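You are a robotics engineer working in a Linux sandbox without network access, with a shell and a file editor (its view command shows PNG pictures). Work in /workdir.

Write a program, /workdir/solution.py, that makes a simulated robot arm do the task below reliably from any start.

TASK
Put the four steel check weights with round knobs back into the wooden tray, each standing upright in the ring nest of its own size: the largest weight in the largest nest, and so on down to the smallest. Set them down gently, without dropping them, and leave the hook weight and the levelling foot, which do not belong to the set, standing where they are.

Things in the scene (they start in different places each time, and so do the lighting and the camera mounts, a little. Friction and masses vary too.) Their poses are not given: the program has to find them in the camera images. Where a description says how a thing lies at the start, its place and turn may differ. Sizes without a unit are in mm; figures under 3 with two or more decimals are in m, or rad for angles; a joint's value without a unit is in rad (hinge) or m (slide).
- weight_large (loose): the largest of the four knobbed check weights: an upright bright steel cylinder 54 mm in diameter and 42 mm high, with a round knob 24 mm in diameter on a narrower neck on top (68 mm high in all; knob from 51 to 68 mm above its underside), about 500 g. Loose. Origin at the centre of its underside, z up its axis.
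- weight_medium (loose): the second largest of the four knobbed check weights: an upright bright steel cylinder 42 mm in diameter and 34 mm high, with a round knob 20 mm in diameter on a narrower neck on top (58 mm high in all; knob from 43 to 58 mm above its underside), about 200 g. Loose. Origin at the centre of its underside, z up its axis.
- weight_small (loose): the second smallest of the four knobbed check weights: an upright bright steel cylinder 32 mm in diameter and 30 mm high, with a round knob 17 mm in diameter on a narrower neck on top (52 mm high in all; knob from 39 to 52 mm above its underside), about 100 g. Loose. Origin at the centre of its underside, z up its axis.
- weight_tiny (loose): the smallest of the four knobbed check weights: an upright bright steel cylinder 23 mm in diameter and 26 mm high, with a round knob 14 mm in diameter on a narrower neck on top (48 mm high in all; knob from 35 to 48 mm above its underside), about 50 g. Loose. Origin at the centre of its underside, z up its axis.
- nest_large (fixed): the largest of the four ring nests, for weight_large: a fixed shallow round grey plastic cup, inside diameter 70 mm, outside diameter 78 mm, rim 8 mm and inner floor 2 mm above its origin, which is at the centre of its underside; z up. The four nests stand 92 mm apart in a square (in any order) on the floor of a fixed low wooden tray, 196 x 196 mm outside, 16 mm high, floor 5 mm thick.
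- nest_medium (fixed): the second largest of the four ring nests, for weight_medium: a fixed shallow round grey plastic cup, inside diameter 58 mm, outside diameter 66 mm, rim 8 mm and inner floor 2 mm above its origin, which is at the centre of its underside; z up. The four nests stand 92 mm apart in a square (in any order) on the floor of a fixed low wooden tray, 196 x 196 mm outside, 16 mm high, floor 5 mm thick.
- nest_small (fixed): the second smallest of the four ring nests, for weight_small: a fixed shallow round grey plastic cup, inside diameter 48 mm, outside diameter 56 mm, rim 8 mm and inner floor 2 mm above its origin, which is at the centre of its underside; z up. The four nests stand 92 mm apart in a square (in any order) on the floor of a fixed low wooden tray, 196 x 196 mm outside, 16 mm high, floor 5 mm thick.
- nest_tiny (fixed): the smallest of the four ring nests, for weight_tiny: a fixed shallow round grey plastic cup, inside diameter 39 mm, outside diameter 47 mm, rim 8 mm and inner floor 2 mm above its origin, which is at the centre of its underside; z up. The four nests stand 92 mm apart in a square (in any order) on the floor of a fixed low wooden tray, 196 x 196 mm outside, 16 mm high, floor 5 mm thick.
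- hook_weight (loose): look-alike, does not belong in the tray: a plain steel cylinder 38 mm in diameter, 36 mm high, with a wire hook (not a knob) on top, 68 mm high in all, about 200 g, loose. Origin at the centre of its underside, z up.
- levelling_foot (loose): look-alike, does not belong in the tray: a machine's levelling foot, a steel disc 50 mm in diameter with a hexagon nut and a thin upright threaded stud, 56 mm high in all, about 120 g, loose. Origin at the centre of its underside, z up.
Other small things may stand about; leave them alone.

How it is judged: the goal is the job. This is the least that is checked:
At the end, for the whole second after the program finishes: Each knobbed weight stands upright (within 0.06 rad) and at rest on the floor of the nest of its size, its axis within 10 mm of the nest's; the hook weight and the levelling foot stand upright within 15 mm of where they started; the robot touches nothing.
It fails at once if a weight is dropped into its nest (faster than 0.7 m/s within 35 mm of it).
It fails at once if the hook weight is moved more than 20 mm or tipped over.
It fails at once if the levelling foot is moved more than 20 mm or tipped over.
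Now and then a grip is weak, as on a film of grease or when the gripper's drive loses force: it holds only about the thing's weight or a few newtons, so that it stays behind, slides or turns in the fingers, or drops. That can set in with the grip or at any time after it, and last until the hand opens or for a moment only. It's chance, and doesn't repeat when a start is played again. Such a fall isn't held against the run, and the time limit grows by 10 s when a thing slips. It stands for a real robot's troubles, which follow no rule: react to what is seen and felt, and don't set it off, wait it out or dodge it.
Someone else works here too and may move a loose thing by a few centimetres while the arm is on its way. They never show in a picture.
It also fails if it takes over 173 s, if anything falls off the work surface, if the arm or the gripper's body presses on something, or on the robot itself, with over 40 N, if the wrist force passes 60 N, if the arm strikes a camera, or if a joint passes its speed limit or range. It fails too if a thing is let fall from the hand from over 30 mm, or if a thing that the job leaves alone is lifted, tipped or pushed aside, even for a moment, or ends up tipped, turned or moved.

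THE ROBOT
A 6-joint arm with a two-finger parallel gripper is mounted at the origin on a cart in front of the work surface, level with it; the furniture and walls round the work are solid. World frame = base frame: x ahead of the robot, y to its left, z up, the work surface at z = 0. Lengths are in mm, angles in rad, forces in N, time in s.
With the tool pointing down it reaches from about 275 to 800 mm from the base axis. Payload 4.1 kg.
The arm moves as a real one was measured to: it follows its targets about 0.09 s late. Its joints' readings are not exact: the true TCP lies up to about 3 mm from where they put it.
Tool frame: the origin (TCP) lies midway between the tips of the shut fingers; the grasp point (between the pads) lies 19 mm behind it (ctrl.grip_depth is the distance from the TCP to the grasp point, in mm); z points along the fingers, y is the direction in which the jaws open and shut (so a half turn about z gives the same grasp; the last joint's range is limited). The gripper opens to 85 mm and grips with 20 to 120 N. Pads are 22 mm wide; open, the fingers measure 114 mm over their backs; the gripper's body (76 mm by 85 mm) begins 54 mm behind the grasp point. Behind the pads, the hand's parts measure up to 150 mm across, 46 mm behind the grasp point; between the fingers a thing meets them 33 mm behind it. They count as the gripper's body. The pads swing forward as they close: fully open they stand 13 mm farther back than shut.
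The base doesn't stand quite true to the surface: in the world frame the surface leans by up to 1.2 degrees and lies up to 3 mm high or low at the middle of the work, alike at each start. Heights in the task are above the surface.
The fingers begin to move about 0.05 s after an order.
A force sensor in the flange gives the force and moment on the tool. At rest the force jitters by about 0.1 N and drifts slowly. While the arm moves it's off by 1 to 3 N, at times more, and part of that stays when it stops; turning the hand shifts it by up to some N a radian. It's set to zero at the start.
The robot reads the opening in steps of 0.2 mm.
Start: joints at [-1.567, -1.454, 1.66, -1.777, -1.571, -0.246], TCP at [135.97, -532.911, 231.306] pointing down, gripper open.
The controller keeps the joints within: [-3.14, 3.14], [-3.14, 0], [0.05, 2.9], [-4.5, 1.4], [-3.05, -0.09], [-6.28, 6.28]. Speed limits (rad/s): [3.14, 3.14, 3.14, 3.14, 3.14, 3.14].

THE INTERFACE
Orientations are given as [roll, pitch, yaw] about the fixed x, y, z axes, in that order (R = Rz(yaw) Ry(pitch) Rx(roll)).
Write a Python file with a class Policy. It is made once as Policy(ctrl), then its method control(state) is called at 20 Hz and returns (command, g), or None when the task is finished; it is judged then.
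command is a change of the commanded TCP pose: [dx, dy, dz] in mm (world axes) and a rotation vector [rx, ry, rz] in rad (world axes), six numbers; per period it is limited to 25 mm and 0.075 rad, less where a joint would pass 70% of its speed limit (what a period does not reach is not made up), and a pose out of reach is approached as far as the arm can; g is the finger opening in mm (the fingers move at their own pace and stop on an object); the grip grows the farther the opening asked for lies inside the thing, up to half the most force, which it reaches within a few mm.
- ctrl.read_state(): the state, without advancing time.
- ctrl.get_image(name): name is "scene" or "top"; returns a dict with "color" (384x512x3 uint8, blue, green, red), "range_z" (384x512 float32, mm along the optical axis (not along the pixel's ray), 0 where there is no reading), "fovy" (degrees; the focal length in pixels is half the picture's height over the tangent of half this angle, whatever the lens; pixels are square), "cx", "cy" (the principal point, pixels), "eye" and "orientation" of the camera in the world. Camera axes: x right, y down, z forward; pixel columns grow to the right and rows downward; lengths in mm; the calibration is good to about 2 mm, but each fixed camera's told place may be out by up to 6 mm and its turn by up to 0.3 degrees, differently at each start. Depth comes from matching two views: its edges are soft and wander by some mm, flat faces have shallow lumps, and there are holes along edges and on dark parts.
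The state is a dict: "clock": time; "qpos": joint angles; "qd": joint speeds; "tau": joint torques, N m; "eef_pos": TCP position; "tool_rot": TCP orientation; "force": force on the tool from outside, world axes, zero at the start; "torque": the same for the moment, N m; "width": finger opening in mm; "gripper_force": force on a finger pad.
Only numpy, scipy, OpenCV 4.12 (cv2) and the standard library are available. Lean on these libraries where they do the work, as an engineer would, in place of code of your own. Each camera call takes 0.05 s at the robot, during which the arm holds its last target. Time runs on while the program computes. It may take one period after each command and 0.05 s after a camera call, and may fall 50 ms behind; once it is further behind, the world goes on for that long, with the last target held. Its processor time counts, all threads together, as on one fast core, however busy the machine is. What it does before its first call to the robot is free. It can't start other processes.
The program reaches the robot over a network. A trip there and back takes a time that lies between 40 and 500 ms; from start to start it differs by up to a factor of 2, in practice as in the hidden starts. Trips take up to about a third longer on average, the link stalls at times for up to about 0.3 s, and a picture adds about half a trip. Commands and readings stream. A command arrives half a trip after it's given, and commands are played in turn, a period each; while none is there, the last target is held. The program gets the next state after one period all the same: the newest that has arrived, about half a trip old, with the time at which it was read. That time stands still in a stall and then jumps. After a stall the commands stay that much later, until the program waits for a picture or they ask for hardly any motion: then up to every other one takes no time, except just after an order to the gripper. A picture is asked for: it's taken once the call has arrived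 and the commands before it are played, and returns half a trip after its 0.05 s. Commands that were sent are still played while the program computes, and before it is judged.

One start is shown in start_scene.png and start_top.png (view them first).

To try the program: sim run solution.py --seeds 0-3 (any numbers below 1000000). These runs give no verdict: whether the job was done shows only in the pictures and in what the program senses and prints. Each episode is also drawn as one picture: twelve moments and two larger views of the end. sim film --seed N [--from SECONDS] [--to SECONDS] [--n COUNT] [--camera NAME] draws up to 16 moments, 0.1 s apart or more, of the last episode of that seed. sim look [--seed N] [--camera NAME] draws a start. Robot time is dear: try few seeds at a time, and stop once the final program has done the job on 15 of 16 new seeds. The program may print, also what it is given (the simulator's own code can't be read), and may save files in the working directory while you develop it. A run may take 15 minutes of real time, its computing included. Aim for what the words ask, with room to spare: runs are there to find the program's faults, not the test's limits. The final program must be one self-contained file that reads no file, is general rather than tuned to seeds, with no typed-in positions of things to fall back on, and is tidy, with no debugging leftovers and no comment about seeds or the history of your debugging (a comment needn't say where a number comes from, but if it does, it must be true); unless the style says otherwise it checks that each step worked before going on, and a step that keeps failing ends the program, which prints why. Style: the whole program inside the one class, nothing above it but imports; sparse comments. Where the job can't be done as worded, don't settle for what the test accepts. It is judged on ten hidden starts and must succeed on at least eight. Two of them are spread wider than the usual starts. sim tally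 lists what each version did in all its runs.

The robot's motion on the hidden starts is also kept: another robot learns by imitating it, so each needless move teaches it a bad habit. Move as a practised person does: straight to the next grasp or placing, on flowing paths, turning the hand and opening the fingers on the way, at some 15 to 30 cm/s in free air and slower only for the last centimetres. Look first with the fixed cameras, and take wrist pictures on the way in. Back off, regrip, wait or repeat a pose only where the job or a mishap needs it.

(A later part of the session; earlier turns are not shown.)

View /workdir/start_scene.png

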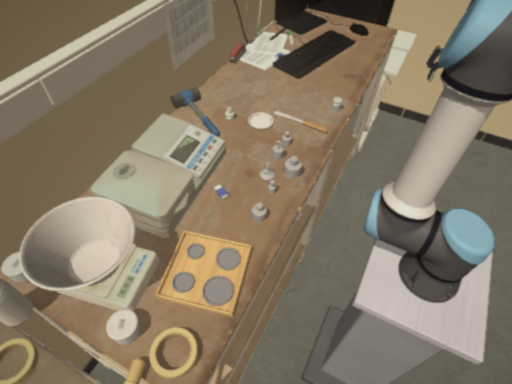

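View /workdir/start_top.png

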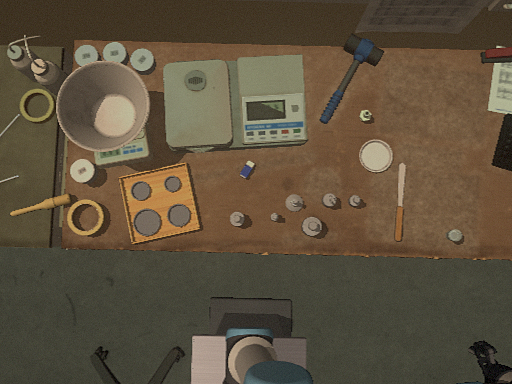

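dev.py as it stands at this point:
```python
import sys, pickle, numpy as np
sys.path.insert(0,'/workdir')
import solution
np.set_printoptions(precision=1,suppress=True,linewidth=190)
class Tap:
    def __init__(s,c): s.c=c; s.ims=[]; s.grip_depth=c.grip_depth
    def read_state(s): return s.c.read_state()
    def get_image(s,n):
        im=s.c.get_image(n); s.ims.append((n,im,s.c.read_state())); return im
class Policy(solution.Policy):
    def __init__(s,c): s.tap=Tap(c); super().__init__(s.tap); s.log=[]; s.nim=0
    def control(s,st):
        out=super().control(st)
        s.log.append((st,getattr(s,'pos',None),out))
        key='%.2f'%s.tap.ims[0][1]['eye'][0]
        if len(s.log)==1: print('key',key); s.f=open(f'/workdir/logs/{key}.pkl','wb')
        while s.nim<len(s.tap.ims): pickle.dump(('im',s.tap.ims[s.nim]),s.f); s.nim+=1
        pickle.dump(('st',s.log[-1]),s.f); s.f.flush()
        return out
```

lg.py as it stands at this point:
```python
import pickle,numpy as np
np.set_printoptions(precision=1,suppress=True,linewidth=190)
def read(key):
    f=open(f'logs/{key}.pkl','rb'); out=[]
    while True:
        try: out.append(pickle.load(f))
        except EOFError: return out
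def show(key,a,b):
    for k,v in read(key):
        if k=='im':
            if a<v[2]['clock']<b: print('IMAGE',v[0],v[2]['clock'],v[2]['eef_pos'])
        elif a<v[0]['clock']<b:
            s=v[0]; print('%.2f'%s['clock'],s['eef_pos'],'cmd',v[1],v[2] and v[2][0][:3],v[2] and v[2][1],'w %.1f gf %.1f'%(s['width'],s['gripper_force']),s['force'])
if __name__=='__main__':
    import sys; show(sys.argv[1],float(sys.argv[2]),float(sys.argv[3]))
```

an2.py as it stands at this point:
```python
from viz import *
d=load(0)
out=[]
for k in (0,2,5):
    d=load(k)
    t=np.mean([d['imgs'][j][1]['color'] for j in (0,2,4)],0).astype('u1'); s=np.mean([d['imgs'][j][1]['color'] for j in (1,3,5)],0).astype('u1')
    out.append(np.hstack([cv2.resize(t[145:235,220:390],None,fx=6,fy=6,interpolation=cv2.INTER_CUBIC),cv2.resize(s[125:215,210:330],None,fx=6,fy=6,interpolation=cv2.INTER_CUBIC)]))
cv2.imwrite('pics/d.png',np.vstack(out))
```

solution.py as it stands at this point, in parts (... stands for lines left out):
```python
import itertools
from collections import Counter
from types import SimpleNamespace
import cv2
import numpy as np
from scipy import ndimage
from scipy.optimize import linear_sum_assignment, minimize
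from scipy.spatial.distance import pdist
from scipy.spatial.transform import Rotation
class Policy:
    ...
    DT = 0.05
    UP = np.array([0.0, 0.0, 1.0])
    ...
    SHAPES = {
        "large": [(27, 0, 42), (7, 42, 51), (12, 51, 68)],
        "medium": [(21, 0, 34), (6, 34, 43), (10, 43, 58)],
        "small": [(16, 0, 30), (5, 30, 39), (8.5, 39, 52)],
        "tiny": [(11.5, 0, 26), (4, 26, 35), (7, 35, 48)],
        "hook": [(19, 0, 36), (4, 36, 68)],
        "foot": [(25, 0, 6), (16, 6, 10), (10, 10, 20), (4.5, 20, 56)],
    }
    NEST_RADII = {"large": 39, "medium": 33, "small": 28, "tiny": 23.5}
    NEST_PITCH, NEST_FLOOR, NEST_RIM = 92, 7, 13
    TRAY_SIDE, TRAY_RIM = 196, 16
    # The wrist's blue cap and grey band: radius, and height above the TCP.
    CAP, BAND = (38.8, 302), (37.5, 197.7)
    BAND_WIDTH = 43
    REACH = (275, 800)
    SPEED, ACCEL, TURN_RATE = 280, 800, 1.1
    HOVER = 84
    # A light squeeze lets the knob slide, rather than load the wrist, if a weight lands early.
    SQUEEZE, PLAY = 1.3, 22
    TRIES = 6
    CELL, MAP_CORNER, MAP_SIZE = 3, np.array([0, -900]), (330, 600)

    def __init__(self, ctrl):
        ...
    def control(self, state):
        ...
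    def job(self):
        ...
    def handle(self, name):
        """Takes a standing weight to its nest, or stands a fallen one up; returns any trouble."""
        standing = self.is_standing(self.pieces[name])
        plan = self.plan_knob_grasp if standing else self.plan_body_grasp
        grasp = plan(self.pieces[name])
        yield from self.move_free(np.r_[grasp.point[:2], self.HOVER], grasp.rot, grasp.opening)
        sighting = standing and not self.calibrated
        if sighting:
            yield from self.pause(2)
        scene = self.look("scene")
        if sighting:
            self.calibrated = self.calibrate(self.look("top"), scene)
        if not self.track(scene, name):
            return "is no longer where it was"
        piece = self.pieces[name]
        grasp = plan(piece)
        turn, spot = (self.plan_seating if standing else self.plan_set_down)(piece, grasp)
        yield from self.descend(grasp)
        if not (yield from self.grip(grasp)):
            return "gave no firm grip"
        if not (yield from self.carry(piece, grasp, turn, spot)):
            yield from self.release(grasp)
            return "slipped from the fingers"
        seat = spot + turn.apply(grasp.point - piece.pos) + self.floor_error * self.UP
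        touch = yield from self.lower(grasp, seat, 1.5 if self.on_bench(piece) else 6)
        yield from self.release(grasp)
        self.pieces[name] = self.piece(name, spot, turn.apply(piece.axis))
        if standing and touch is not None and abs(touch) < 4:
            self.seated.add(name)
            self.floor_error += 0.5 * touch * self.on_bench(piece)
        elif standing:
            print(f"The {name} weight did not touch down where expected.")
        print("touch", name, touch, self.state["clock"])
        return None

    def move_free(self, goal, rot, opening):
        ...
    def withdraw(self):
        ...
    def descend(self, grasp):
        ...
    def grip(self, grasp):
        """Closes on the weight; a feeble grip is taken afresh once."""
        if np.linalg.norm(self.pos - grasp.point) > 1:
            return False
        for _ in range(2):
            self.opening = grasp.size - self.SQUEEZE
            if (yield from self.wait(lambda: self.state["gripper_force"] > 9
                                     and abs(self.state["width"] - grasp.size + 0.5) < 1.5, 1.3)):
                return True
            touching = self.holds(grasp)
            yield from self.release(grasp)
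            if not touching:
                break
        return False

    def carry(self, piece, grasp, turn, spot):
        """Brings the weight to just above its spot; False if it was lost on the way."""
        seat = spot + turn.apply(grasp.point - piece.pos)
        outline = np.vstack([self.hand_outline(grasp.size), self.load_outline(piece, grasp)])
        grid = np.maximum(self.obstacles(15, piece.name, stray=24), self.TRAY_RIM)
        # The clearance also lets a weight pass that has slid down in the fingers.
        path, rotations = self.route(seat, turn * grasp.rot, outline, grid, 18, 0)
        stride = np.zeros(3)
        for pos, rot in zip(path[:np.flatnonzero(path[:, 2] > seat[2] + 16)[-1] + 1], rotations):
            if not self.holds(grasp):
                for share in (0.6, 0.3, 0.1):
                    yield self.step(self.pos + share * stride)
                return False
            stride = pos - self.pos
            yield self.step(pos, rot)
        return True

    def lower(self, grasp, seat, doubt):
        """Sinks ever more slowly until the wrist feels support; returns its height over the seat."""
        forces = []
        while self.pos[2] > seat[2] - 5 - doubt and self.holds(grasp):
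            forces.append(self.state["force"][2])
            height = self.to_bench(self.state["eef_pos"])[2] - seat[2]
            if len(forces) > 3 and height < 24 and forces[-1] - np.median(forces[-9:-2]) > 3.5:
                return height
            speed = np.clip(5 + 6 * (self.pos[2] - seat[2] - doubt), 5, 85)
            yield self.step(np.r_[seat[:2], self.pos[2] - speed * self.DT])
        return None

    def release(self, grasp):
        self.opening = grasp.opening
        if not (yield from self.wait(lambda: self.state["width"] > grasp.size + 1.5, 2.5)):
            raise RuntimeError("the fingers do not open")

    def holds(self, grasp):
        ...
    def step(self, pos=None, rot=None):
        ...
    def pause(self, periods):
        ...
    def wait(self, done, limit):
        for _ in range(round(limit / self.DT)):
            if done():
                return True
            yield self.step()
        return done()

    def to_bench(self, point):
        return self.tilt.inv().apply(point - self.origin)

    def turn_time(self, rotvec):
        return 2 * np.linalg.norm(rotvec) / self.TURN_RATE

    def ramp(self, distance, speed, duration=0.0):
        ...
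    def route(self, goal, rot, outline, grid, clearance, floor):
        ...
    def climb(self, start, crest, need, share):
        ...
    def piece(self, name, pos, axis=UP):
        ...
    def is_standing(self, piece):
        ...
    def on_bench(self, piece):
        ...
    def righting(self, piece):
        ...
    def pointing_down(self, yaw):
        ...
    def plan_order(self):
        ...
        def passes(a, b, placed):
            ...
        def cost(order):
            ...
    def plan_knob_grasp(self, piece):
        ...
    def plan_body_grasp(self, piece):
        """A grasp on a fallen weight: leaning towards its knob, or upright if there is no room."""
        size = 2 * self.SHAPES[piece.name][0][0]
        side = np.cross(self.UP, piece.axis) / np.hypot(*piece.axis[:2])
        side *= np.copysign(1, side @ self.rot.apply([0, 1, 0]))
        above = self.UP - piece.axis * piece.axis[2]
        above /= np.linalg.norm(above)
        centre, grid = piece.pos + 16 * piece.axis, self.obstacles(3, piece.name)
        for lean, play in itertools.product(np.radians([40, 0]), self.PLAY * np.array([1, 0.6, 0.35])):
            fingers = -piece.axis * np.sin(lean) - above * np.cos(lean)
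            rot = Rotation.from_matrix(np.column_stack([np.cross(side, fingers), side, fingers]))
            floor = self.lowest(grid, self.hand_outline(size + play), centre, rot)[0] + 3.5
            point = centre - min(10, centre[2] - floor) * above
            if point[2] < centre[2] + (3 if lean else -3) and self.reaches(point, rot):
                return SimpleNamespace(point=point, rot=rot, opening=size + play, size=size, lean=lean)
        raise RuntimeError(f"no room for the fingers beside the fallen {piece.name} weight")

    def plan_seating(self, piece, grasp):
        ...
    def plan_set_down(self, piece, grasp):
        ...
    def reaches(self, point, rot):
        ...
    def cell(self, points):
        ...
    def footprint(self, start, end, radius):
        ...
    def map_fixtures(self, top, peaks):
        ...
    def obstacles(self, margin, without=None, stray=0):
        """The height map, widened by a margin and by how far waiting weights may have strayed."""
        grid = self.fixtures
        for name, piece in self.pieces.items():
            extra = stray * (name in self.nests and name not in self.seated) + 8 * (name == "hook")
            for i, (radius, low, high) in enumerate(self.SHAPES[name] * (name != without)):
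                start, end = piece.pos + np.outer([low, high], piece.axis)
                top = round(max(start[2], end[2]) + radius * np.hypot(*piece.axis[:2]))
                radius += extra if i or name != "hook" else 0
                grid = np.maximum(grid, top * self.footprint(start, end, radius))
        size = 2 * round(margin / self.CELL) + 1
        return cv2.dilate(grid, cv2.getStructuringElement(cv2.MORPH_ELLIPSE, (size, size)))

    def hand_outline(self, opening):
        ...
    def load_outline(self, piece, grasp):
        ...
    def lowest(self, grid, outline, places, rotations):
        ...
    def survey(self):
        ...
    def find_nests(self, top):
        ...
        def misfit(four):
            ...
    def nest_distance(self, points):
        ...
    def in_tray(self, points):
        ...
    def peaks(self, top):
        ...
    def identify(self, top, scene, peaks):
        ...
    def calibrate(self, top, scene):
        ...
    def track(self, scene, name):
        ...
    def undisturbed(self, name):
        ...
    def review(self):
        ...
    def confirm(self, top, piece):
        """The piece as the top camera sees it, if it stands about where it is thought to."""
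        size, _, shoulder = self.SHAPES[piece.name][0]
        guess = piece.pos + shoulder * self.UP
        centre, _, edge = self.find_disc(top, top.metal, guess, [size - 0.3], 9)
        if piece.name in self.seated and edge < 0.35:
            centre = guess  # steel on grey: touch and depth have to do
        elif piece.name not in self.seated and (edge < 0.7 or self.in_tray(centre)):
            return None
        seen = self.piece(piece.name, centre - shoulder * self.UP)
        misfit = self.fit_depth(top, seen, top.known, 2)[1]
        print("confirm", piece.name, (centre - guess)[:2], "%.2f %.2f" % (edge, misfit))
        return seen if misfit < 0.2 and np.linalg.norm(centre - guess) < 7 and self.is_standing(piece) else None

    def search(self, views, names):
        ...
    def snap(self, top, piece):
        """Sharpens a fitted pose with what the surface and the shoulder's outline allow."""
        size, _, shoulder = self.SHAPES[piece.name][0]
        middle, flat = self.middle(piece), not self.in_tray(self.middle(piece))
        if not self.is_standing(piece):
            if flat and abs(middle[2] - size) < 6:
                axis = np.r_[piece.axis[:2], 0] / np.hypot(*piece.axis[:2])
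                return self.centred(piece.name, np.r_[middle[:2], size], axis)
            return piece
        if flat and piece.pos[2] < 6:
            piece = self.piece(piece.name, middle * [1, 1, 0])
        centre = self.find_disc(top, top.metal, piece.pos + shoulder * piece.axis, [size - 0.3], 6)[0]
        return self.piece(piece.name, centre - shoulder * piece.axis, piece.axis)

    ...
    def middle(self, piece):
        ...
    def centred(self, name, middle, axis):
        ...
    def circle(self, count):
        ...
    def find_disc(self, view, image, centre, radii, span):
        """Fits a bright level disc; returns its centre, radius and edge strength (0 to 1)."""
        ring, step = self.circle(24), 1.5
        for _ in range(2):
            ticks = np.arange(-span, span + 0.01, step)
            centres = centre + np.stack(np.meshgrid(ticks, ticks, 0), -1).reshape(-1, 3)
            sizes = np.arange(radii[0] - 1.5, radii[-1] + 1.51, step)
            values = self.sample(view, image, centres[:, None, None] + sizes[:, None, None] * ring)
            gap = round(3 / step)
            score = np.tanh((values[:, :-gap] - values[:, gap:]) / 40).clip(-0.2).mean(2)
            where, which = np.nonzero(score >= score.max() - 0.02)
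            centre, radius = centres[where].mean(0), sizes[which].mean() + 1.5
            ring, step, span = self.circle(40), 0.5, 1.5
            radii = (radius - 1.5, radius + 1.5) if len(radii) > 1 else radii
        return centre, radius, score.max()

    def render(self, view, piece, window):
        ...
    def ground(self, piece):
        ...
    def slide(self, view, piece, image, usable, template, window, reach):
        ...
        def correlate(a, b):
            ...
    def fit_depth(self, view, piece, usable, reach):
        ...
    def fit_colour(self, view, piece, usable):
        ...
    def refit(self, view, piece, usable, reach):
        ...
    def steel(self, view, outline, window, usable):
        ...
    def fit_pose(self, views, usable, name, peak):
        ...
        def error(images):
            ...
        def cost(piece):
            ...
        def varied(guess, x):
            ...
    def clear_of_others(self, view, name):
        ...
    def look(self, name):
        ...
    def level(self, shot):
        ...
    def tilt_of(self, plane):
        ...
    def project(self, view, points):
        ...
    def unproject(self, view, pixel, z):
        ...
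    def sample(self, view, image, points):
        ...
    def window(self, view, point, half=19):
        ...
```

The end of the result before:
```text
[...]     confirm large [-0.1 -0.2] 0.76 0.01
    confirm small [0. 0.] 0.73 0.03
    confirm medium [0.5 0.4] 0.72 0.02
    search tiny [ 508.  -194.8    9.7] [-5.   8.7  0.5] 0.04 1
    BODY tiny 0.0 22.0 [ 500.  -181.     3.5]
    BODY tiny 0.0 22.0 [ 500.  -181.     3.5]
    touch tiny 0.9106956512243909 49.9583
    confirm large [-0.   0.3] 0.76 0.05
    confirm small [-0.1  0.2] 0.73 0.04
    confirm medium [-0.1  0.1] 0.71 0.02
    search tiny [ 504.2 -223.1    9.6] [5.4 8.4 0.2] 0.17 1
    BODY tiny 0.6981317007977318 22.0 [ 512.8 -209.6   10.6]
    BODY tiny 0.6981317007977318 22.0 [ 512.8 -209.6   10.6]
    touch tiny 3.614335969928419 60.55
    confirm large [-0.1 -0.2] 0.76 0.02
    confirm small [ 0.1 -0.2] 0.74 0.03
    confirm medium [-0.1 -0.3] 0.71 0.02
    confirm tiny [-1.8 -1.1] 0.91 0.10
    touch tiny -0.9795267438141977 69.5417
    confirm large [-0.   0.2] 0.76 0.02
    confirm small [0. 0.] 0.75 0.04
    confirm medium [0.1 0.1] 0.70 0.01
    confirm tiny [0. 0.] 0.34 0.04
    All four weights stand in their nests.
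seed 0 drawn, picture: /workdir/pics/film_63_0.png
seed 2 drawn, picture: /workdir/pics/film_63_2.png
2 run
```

```bash
cd /workdir; python3 - <<'E'
s=open('solution.py').read()
def rep(a,b,n=1):
    global s
    assert s.count(a)==n,(s.count(a),a); s=s.replace(a,b)
rep('''                return self.centred(piece.name, np.r_[middle[:2], size], axis)
            return piece
''','''                return self.centred(piece.name, np.r_[middle[:2], size], axis)
            body = piece.pos[2] + piece.axis[2] * shoulder / 2
            return self.piece(piece.name, piece.pos + max(0, self.ground(piece) + size - body) * self.UP, piece.axis)
''')
rep("280, 800, 1.1","280, 800, 0.9")
rep("centre[2] + (3 if lean else -3)","centre[2] + (3 if lean else -1)")
open('solution.py','w').write(s)
E
sim run inj.py --seeds 0 2>&1 | grep -v -E "track|confirm (hook|foot)"
```

View /workdir/pics/film_63_0.png

```text
seed 0: ran (98.11 s, 3.34 s of it while the program computed)
  peaks (forces smoothed over 0.04 s; joint_speed as a share of its limit): {'wrist_N': 35.86, 'joint_speed': 0.33}
  printed:
    key 449.77
    cal 0.92289364 80.7542724609375 3.0
    hand error [-2.4  0.2  3.2]
    INJECT small ['tray', 100, 55, 0, 0] 4.7
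    The small weight slipped from the fingers.
    undisturbed [ 8. -8.  0.] 0.25
    confirm large [-0.2 -0.1] 0.91 0.01
    confirm medium [0. 0.] 0.90 0.01
    confirm tiny [0.1 0. ] 0.88 0.03
    search small [541.5 234.   19.9] [-2.   9.8 -0.2] 0.03 1
    BODY small 0.6981317007977318 22.0 [538.4 249.7  23.8]
    BODY small 0.6981317007977318 22.0 [538.4 249.7  23.8]
    touch small 2.1183937789356833 23.9167
    confirm large [0.1 0.1] 0.91 0.01
    confirm medium [0. 0.] 0.90 0.01
    confirm tiny [-0.1  0. ] 0.87 0.05
    confirm small [ 0.5 -0.5] 0.96 0.04
    touch small -0.4233624927309876 33.2583
    INJECT tiny ['rim', 0, -11] 36.8917
    The tiny weight did not touch down where expected.
    touch tiny 4.383335380128138 39.45
    confirm large [-0.1 -0.1] 0.91 0.01
    confirm medium [ 0.1 -0. ] 0.89 0.02
    confirm small [ 2.4 -2.3] 0.70 0.02
    search tiny [566.4 163.8  16.1] [-5.5  8.3  0.9] 0.06 1
    BODY tiny 0.0 22.0 [557.6 177.2  17.5]
    BODY tiny 0.0 22.0 [557.6 177.2  17.5]
    touch tiny 1.3522262808908785 49.225
    confirm large [ 0.2 -0.1] 0.91 0.01
    confirm medium [-0.1 -0. ] 0.90 0.01
    confirm small [0.  0.2] 0.70 0.02
    search tiny [434.  -77.1   8.7] [-0.6 10.   0.5] 0.05 1
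    touch medium -1.4408331448022622 58.4917
    INJECT large ['rim', 11, 0] 62.0917
    The large weight did not touch down where expected.
    touch large 4.922999240272915 65.5417
    confirm medium [ 1.1 -2.1] 0.66 0.02
    confirm small [ 0.  -0.1] 0.71 0.02
    search large [500.4 282.3  10.8] [-1.2  0.5  9.9] 0.01 2
    search tiny [434.  -77.4  10.5] [-0.5 10.   0.1] 0.1 2
    touch large 1.0100496620904664 74.5667
    BODY tiny 0.6981317007977318 22.0 [433.2 -61.4  10.6]
    BODY tiny 0.6981317007977318 22.0 [433.2 -61.4  10.6]
    touch tiny 3.3064685641630014 84.275
    confirm medium [0.2 0.1] 0.65 0.01
    confirm small [0.1 0.1] 0.71 0.04
    confirm large [0.7 0.4] 0.78 0.01
    confirm tiny [-2.1 -2.4] 0.92 0.06
    touch tiny -0.37069669618151835 93.9
    confirm medium [-0.3 -0.1] 0.66 0.01
    confirm small [-0.1 -0.1] 0.72 0.01
    confirm large [-0.1 -0.1] 0.78 0.01
    confirm tiny [9.5 2.7] 0.44 0.13
    search tiny [557.7 169.9   3.5] [ 0.6  0.4 10. ] 0.04 1
    All four weights stand in their nests.
seed 0 drawn, picture: /workdir/pics/film_64_0.png
1 run
```

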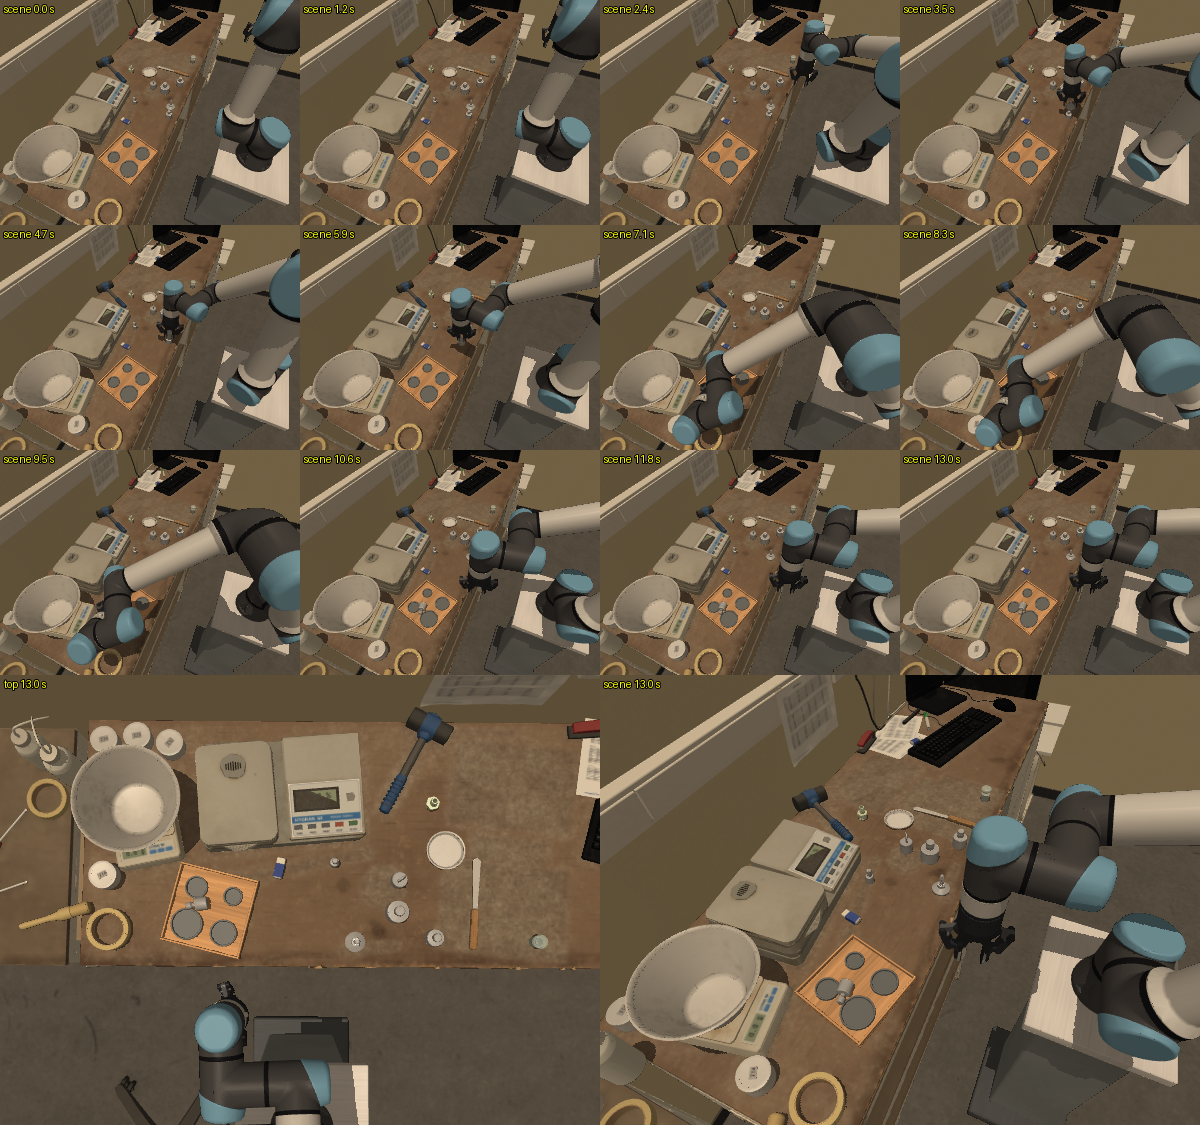

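```bash
cd /workdir; python3 - <<'E'
import re
s=open('solution.py').read()
def rep(a,b,n=1):
    global s
    assert s.count(a)==n,(s.count(a),a); s=s.replace(a,b)
s=re.sub(r'(?m)^ +(print\("(touch|cal|hand error|track|undisturbed|confirm|search)".*|self\.dbg = .*)\n','',s)
a=s.index("        for _ in range(2):\n            self.opening = grasp.size"); b=s.index("    def carry(")
s=s[:a]+'''        for _ in range(2):
            self.opening = grasp.size - self.SQUEEZE
            closed = yield from self.wait(lambda: self.state["width"] < grasp.size + 1, 2)
            if closed and (yield from self.wait(lambda: self.state["gripper_force"] > 9, 0.5)):
                return True
            feeble = closed and self.holds(grasp)
            yield from self.release(grasp)
            if not feeble:
                break
        return False

'''+s[b:]
rep('''        if not (yield from self.wait(lambda: self.state["width"] > grasp.size + 1.5, 2.5)):
            raise''','''        opened = yield from self.wait(
            lambda: self.state["width"] > grasp.size + 1.5 and self.state["gripper_force"] < 5, 2.5)
        if not opened:
            raise''')
rep('''            if len(forces) > 3 and height < 24 and forces[-1] - np.median(forces[-9:-2]) > 3.5:
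''','''            firm = 3.5 if height < doubt + 2.5 else 8  # braking disturbs the reading higher up
            if len(forces) > 3 and height < 24 and forces[-1] - np.median(forces[-9:-2]) > firm:
''')
rep("abs(touch) < 4:","-5 < touch < 3.5:")
rep("edge < 0.35:","edge < 0.55:")
rep('''        if sighting:
            self.calibrated''','''        if not (yield from self.wait(self.arrived, 2)):
            raise RuntimeError(f"the arm does not get to the {name} weight")
        if sighting:
            self.calibrated''')
rep('''    def to_bench(self''','''    def arrived(self):
        return np.linalg.norm(self.to_bench(self.ctrl.read_state()["eef_pos"]) - self.pos) < 12

    def to_bench(self''')
rep('''            extra = stray * (name in self.nests and name not in self.seated) + 8 * (name == "hook")
            for i, (radius, low, high) in enumerate(self.SHAPES[name] * (name != without)):
                start, end = piece.pos + np.outer([low, high], piece.axis)
                top = round(max(start[2], end[2]) + radius * np.hypot(*piece.axis[:2]))
                radius += extra if i or name != "hook" else 0
                grid = np.maximum(grid, top * self.footprint(start, end, radius))
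''','''            if name == without:
                continue
            waiting = name in self.nests and name not in self.seated
            for radius, low, high in self.SHAPES[name]:
                start, end = piece.pos + np.outer([low, high], piece.axis)
                top = round(max(start[2], end[2]) + radius * np.hypot(*piece.axis[:2]))
                spread = max(radius, 14) if name == "hook" else radius + stray * waiting
                grid = np.maximum(grid, top * self.footprint(start, end, spread))
''')
open('solution.py','w').write(s)
E
grep -n "print" solution.py; awk 'length>110{print FILENAME": "FNR": "length}' solution.py
cat >> dev.py <<'E'
    def lower(s,grasp,seat,doubt):
        t=yield from super().lower(grasp,seat,doubt); print('touch',t and round(t,1),'pad %.0f'%s.state['gripper_force'],s.state['clock']); return t
    def confirm(s,top,piece):
        r=super().confirm(top,piece); print('confirm',piece.name,r and (r.pos-piece.pos)[:2]); return r
E
sim run dev.py --seeds 106,111,118,119 | grep -v -E "confirm (hook|foot)"
cat > plot.py <<'E'
from lg import *
import cv2,sys
im=np.full((330*len(sys.argv[1:]),1800,3),255,'u1')
for r,key in enumerate(sys.argv[1:]):
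    L=[v[0] for k,v in read(key) if k=='st']; t=np.array([s['clock'] for s in L]); P=np.array([s['eef_pos'] for s in L]); t,i=np.unique(t,return_index=True); P=P[i]
    v=np.r_[0,np.linalg.norm(np.diff(P,axis=0),axis=1)/np.diff(t)]
    for y,c in((v,(200,0,0)),(P[:,2]*2,(0,0,220)),(np.array([s['width'] for s in L])[i]*2,(0,160,0)),(np.array([s['force'][2] for s in L])[i]*4+20,(0,0,0))):
        cv2.polylines(im,[np.c_[t*48,330*r+325-np.minimum(y,320)].astype('i4')],False,c,1,cv2.LINE_AA)
cv2.imwrite('pics/d.png',im)
E
python3 plot.py 416.12 455.95 445.08
```

View /workdir/pics/d.png

```text
60:            print("Stopped:", why)
75:                print(f"The {name} weight {trouble}.")
81:        print("All four weights stand in their nests.")
116:            print(f"The {name} weight did not touch down where expected.")
393:    def footprint(self, start, end, radius):
406:                grid = np.maximum(grid, 68 * self.footprint(peak, peak, 10))
408:            grid *= 1 - self.footprint(piece.pos, piece.pos, self.SHAPES[piece.name][0][0] + 13)
410:            grid = np.maximum(grid, self.NEST_RIM * self.footprint(nest, nest, self.NEST_RADII[name]))
415:                grid = np.maximum(grid, self.TRAY_RIM * self.footprint(a, b, 3))
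429:                grid = np.maximum(grid, top * self.footprint(start, end, spread))
solution.py: 535: 112
solution.py: 612: 112
solution.py: 641: 117
solution.py: 751: 111
solution.py: 760: 117
solution.py: 767: 112
seed 106: ran (32.02 s, 0.61 s of it while the program computed)
  peaks (forces smoothed over 0.04 s; joint_speed as a share of its limit): {'wrist_N': 19.36, 'joint_speed': 0.24}
  printed:
    key 416.12
    touch -0.6 pad 21 8.3167
    touch 0.0 pad 16 13.825
    touch -0.1 pad 19 20.0833
    touch -0.7 pad 17 28.2333
    confirm large [ 1.4 -1.7]
    confirm medium [ 1.6 -0.8]
    confirm small [ 1.4 -1. ]
    confirm tiny [ 0.9 -0. ]
    All four weights stand in their nests.
seed 111: ran (32.92 s, 0.44 s of it while the program computed)
  peaks (forces smoothed over 0.04 s; joint_speed as a share of its limit): {'wrist_N': 18.07, 'joint_speed': 0.37}
  printed:
    key 455.95
    touch -0.3 pad 18 8.5167
    touch -0.3 pad 17 15.7167
    touch 0.6 pad 20 21.9167
    touch -0.5 pad 16 29.4333
    confirm large [-0.5 -3.6]
    confirm medium [0. 0.]
    confirm small [0. 0.]
    confirm tiny [0. 0.]
    All four weights stand in their nests.
seed 118: ran (35.19 s, 0.41 s of it while the program computed)
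  peaks (forces smoothed over 0.04 s; joint_speed as a share of its limit): {'wrist_N': 18.89, 'joint_speed': 0.34}; upsets: ['weight_large was moved 15 mm at 2.4 s']
  printed:
    key 445.08
    touch 0.6 pad 18 8.25
    touch -0.6 pad 16 15.975
    touch -0.0 pad 20 23.325
    touch 0.2 pad 16 31.4417
    confirm large [0.2 0.8]
    confirm medium [2.4 1.3]
    confirm small [0.3 1.2]
    confirm tiny [1.2 1. ]
    All four weights stand in their nests.
seed 119: ran (36.06 s, 0.58 s of it while the program computed)
  peaks (forces smoothed over 0.04 s; joint_speed as a share of its limit): {'wrist_N': 15.05, 'joint_speed': 0.28}; upsets: ['weight_large was moved 27 mm at 2.9 s']
  printed:
    key 429.73
    touch -0.8 pad 20 8.6417
    touch -1.2 pad 16 16.2083
    touch -0.1 pad 18 24.1667
    touch -0.4 pad 16 32.1833
    confirm large [ 0.8 -2.8]
    confirm medium [ 0.7 -2.5]
    confirm small [ 1.3 -1.1]
    confirm tiny [0. 0.]
    All four weights stand in their nests.
seed 106 drawn, picture: /workdir/pics/film_68_106.png
seed 111 drawn, picture: /workdir/pics/film_68_111.png
seed 118 drawn, picture: /workdir/pics/film_68_118.png
seed 119 drawn, picture: /workdir/pics/film_68_119.png
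4 run
```

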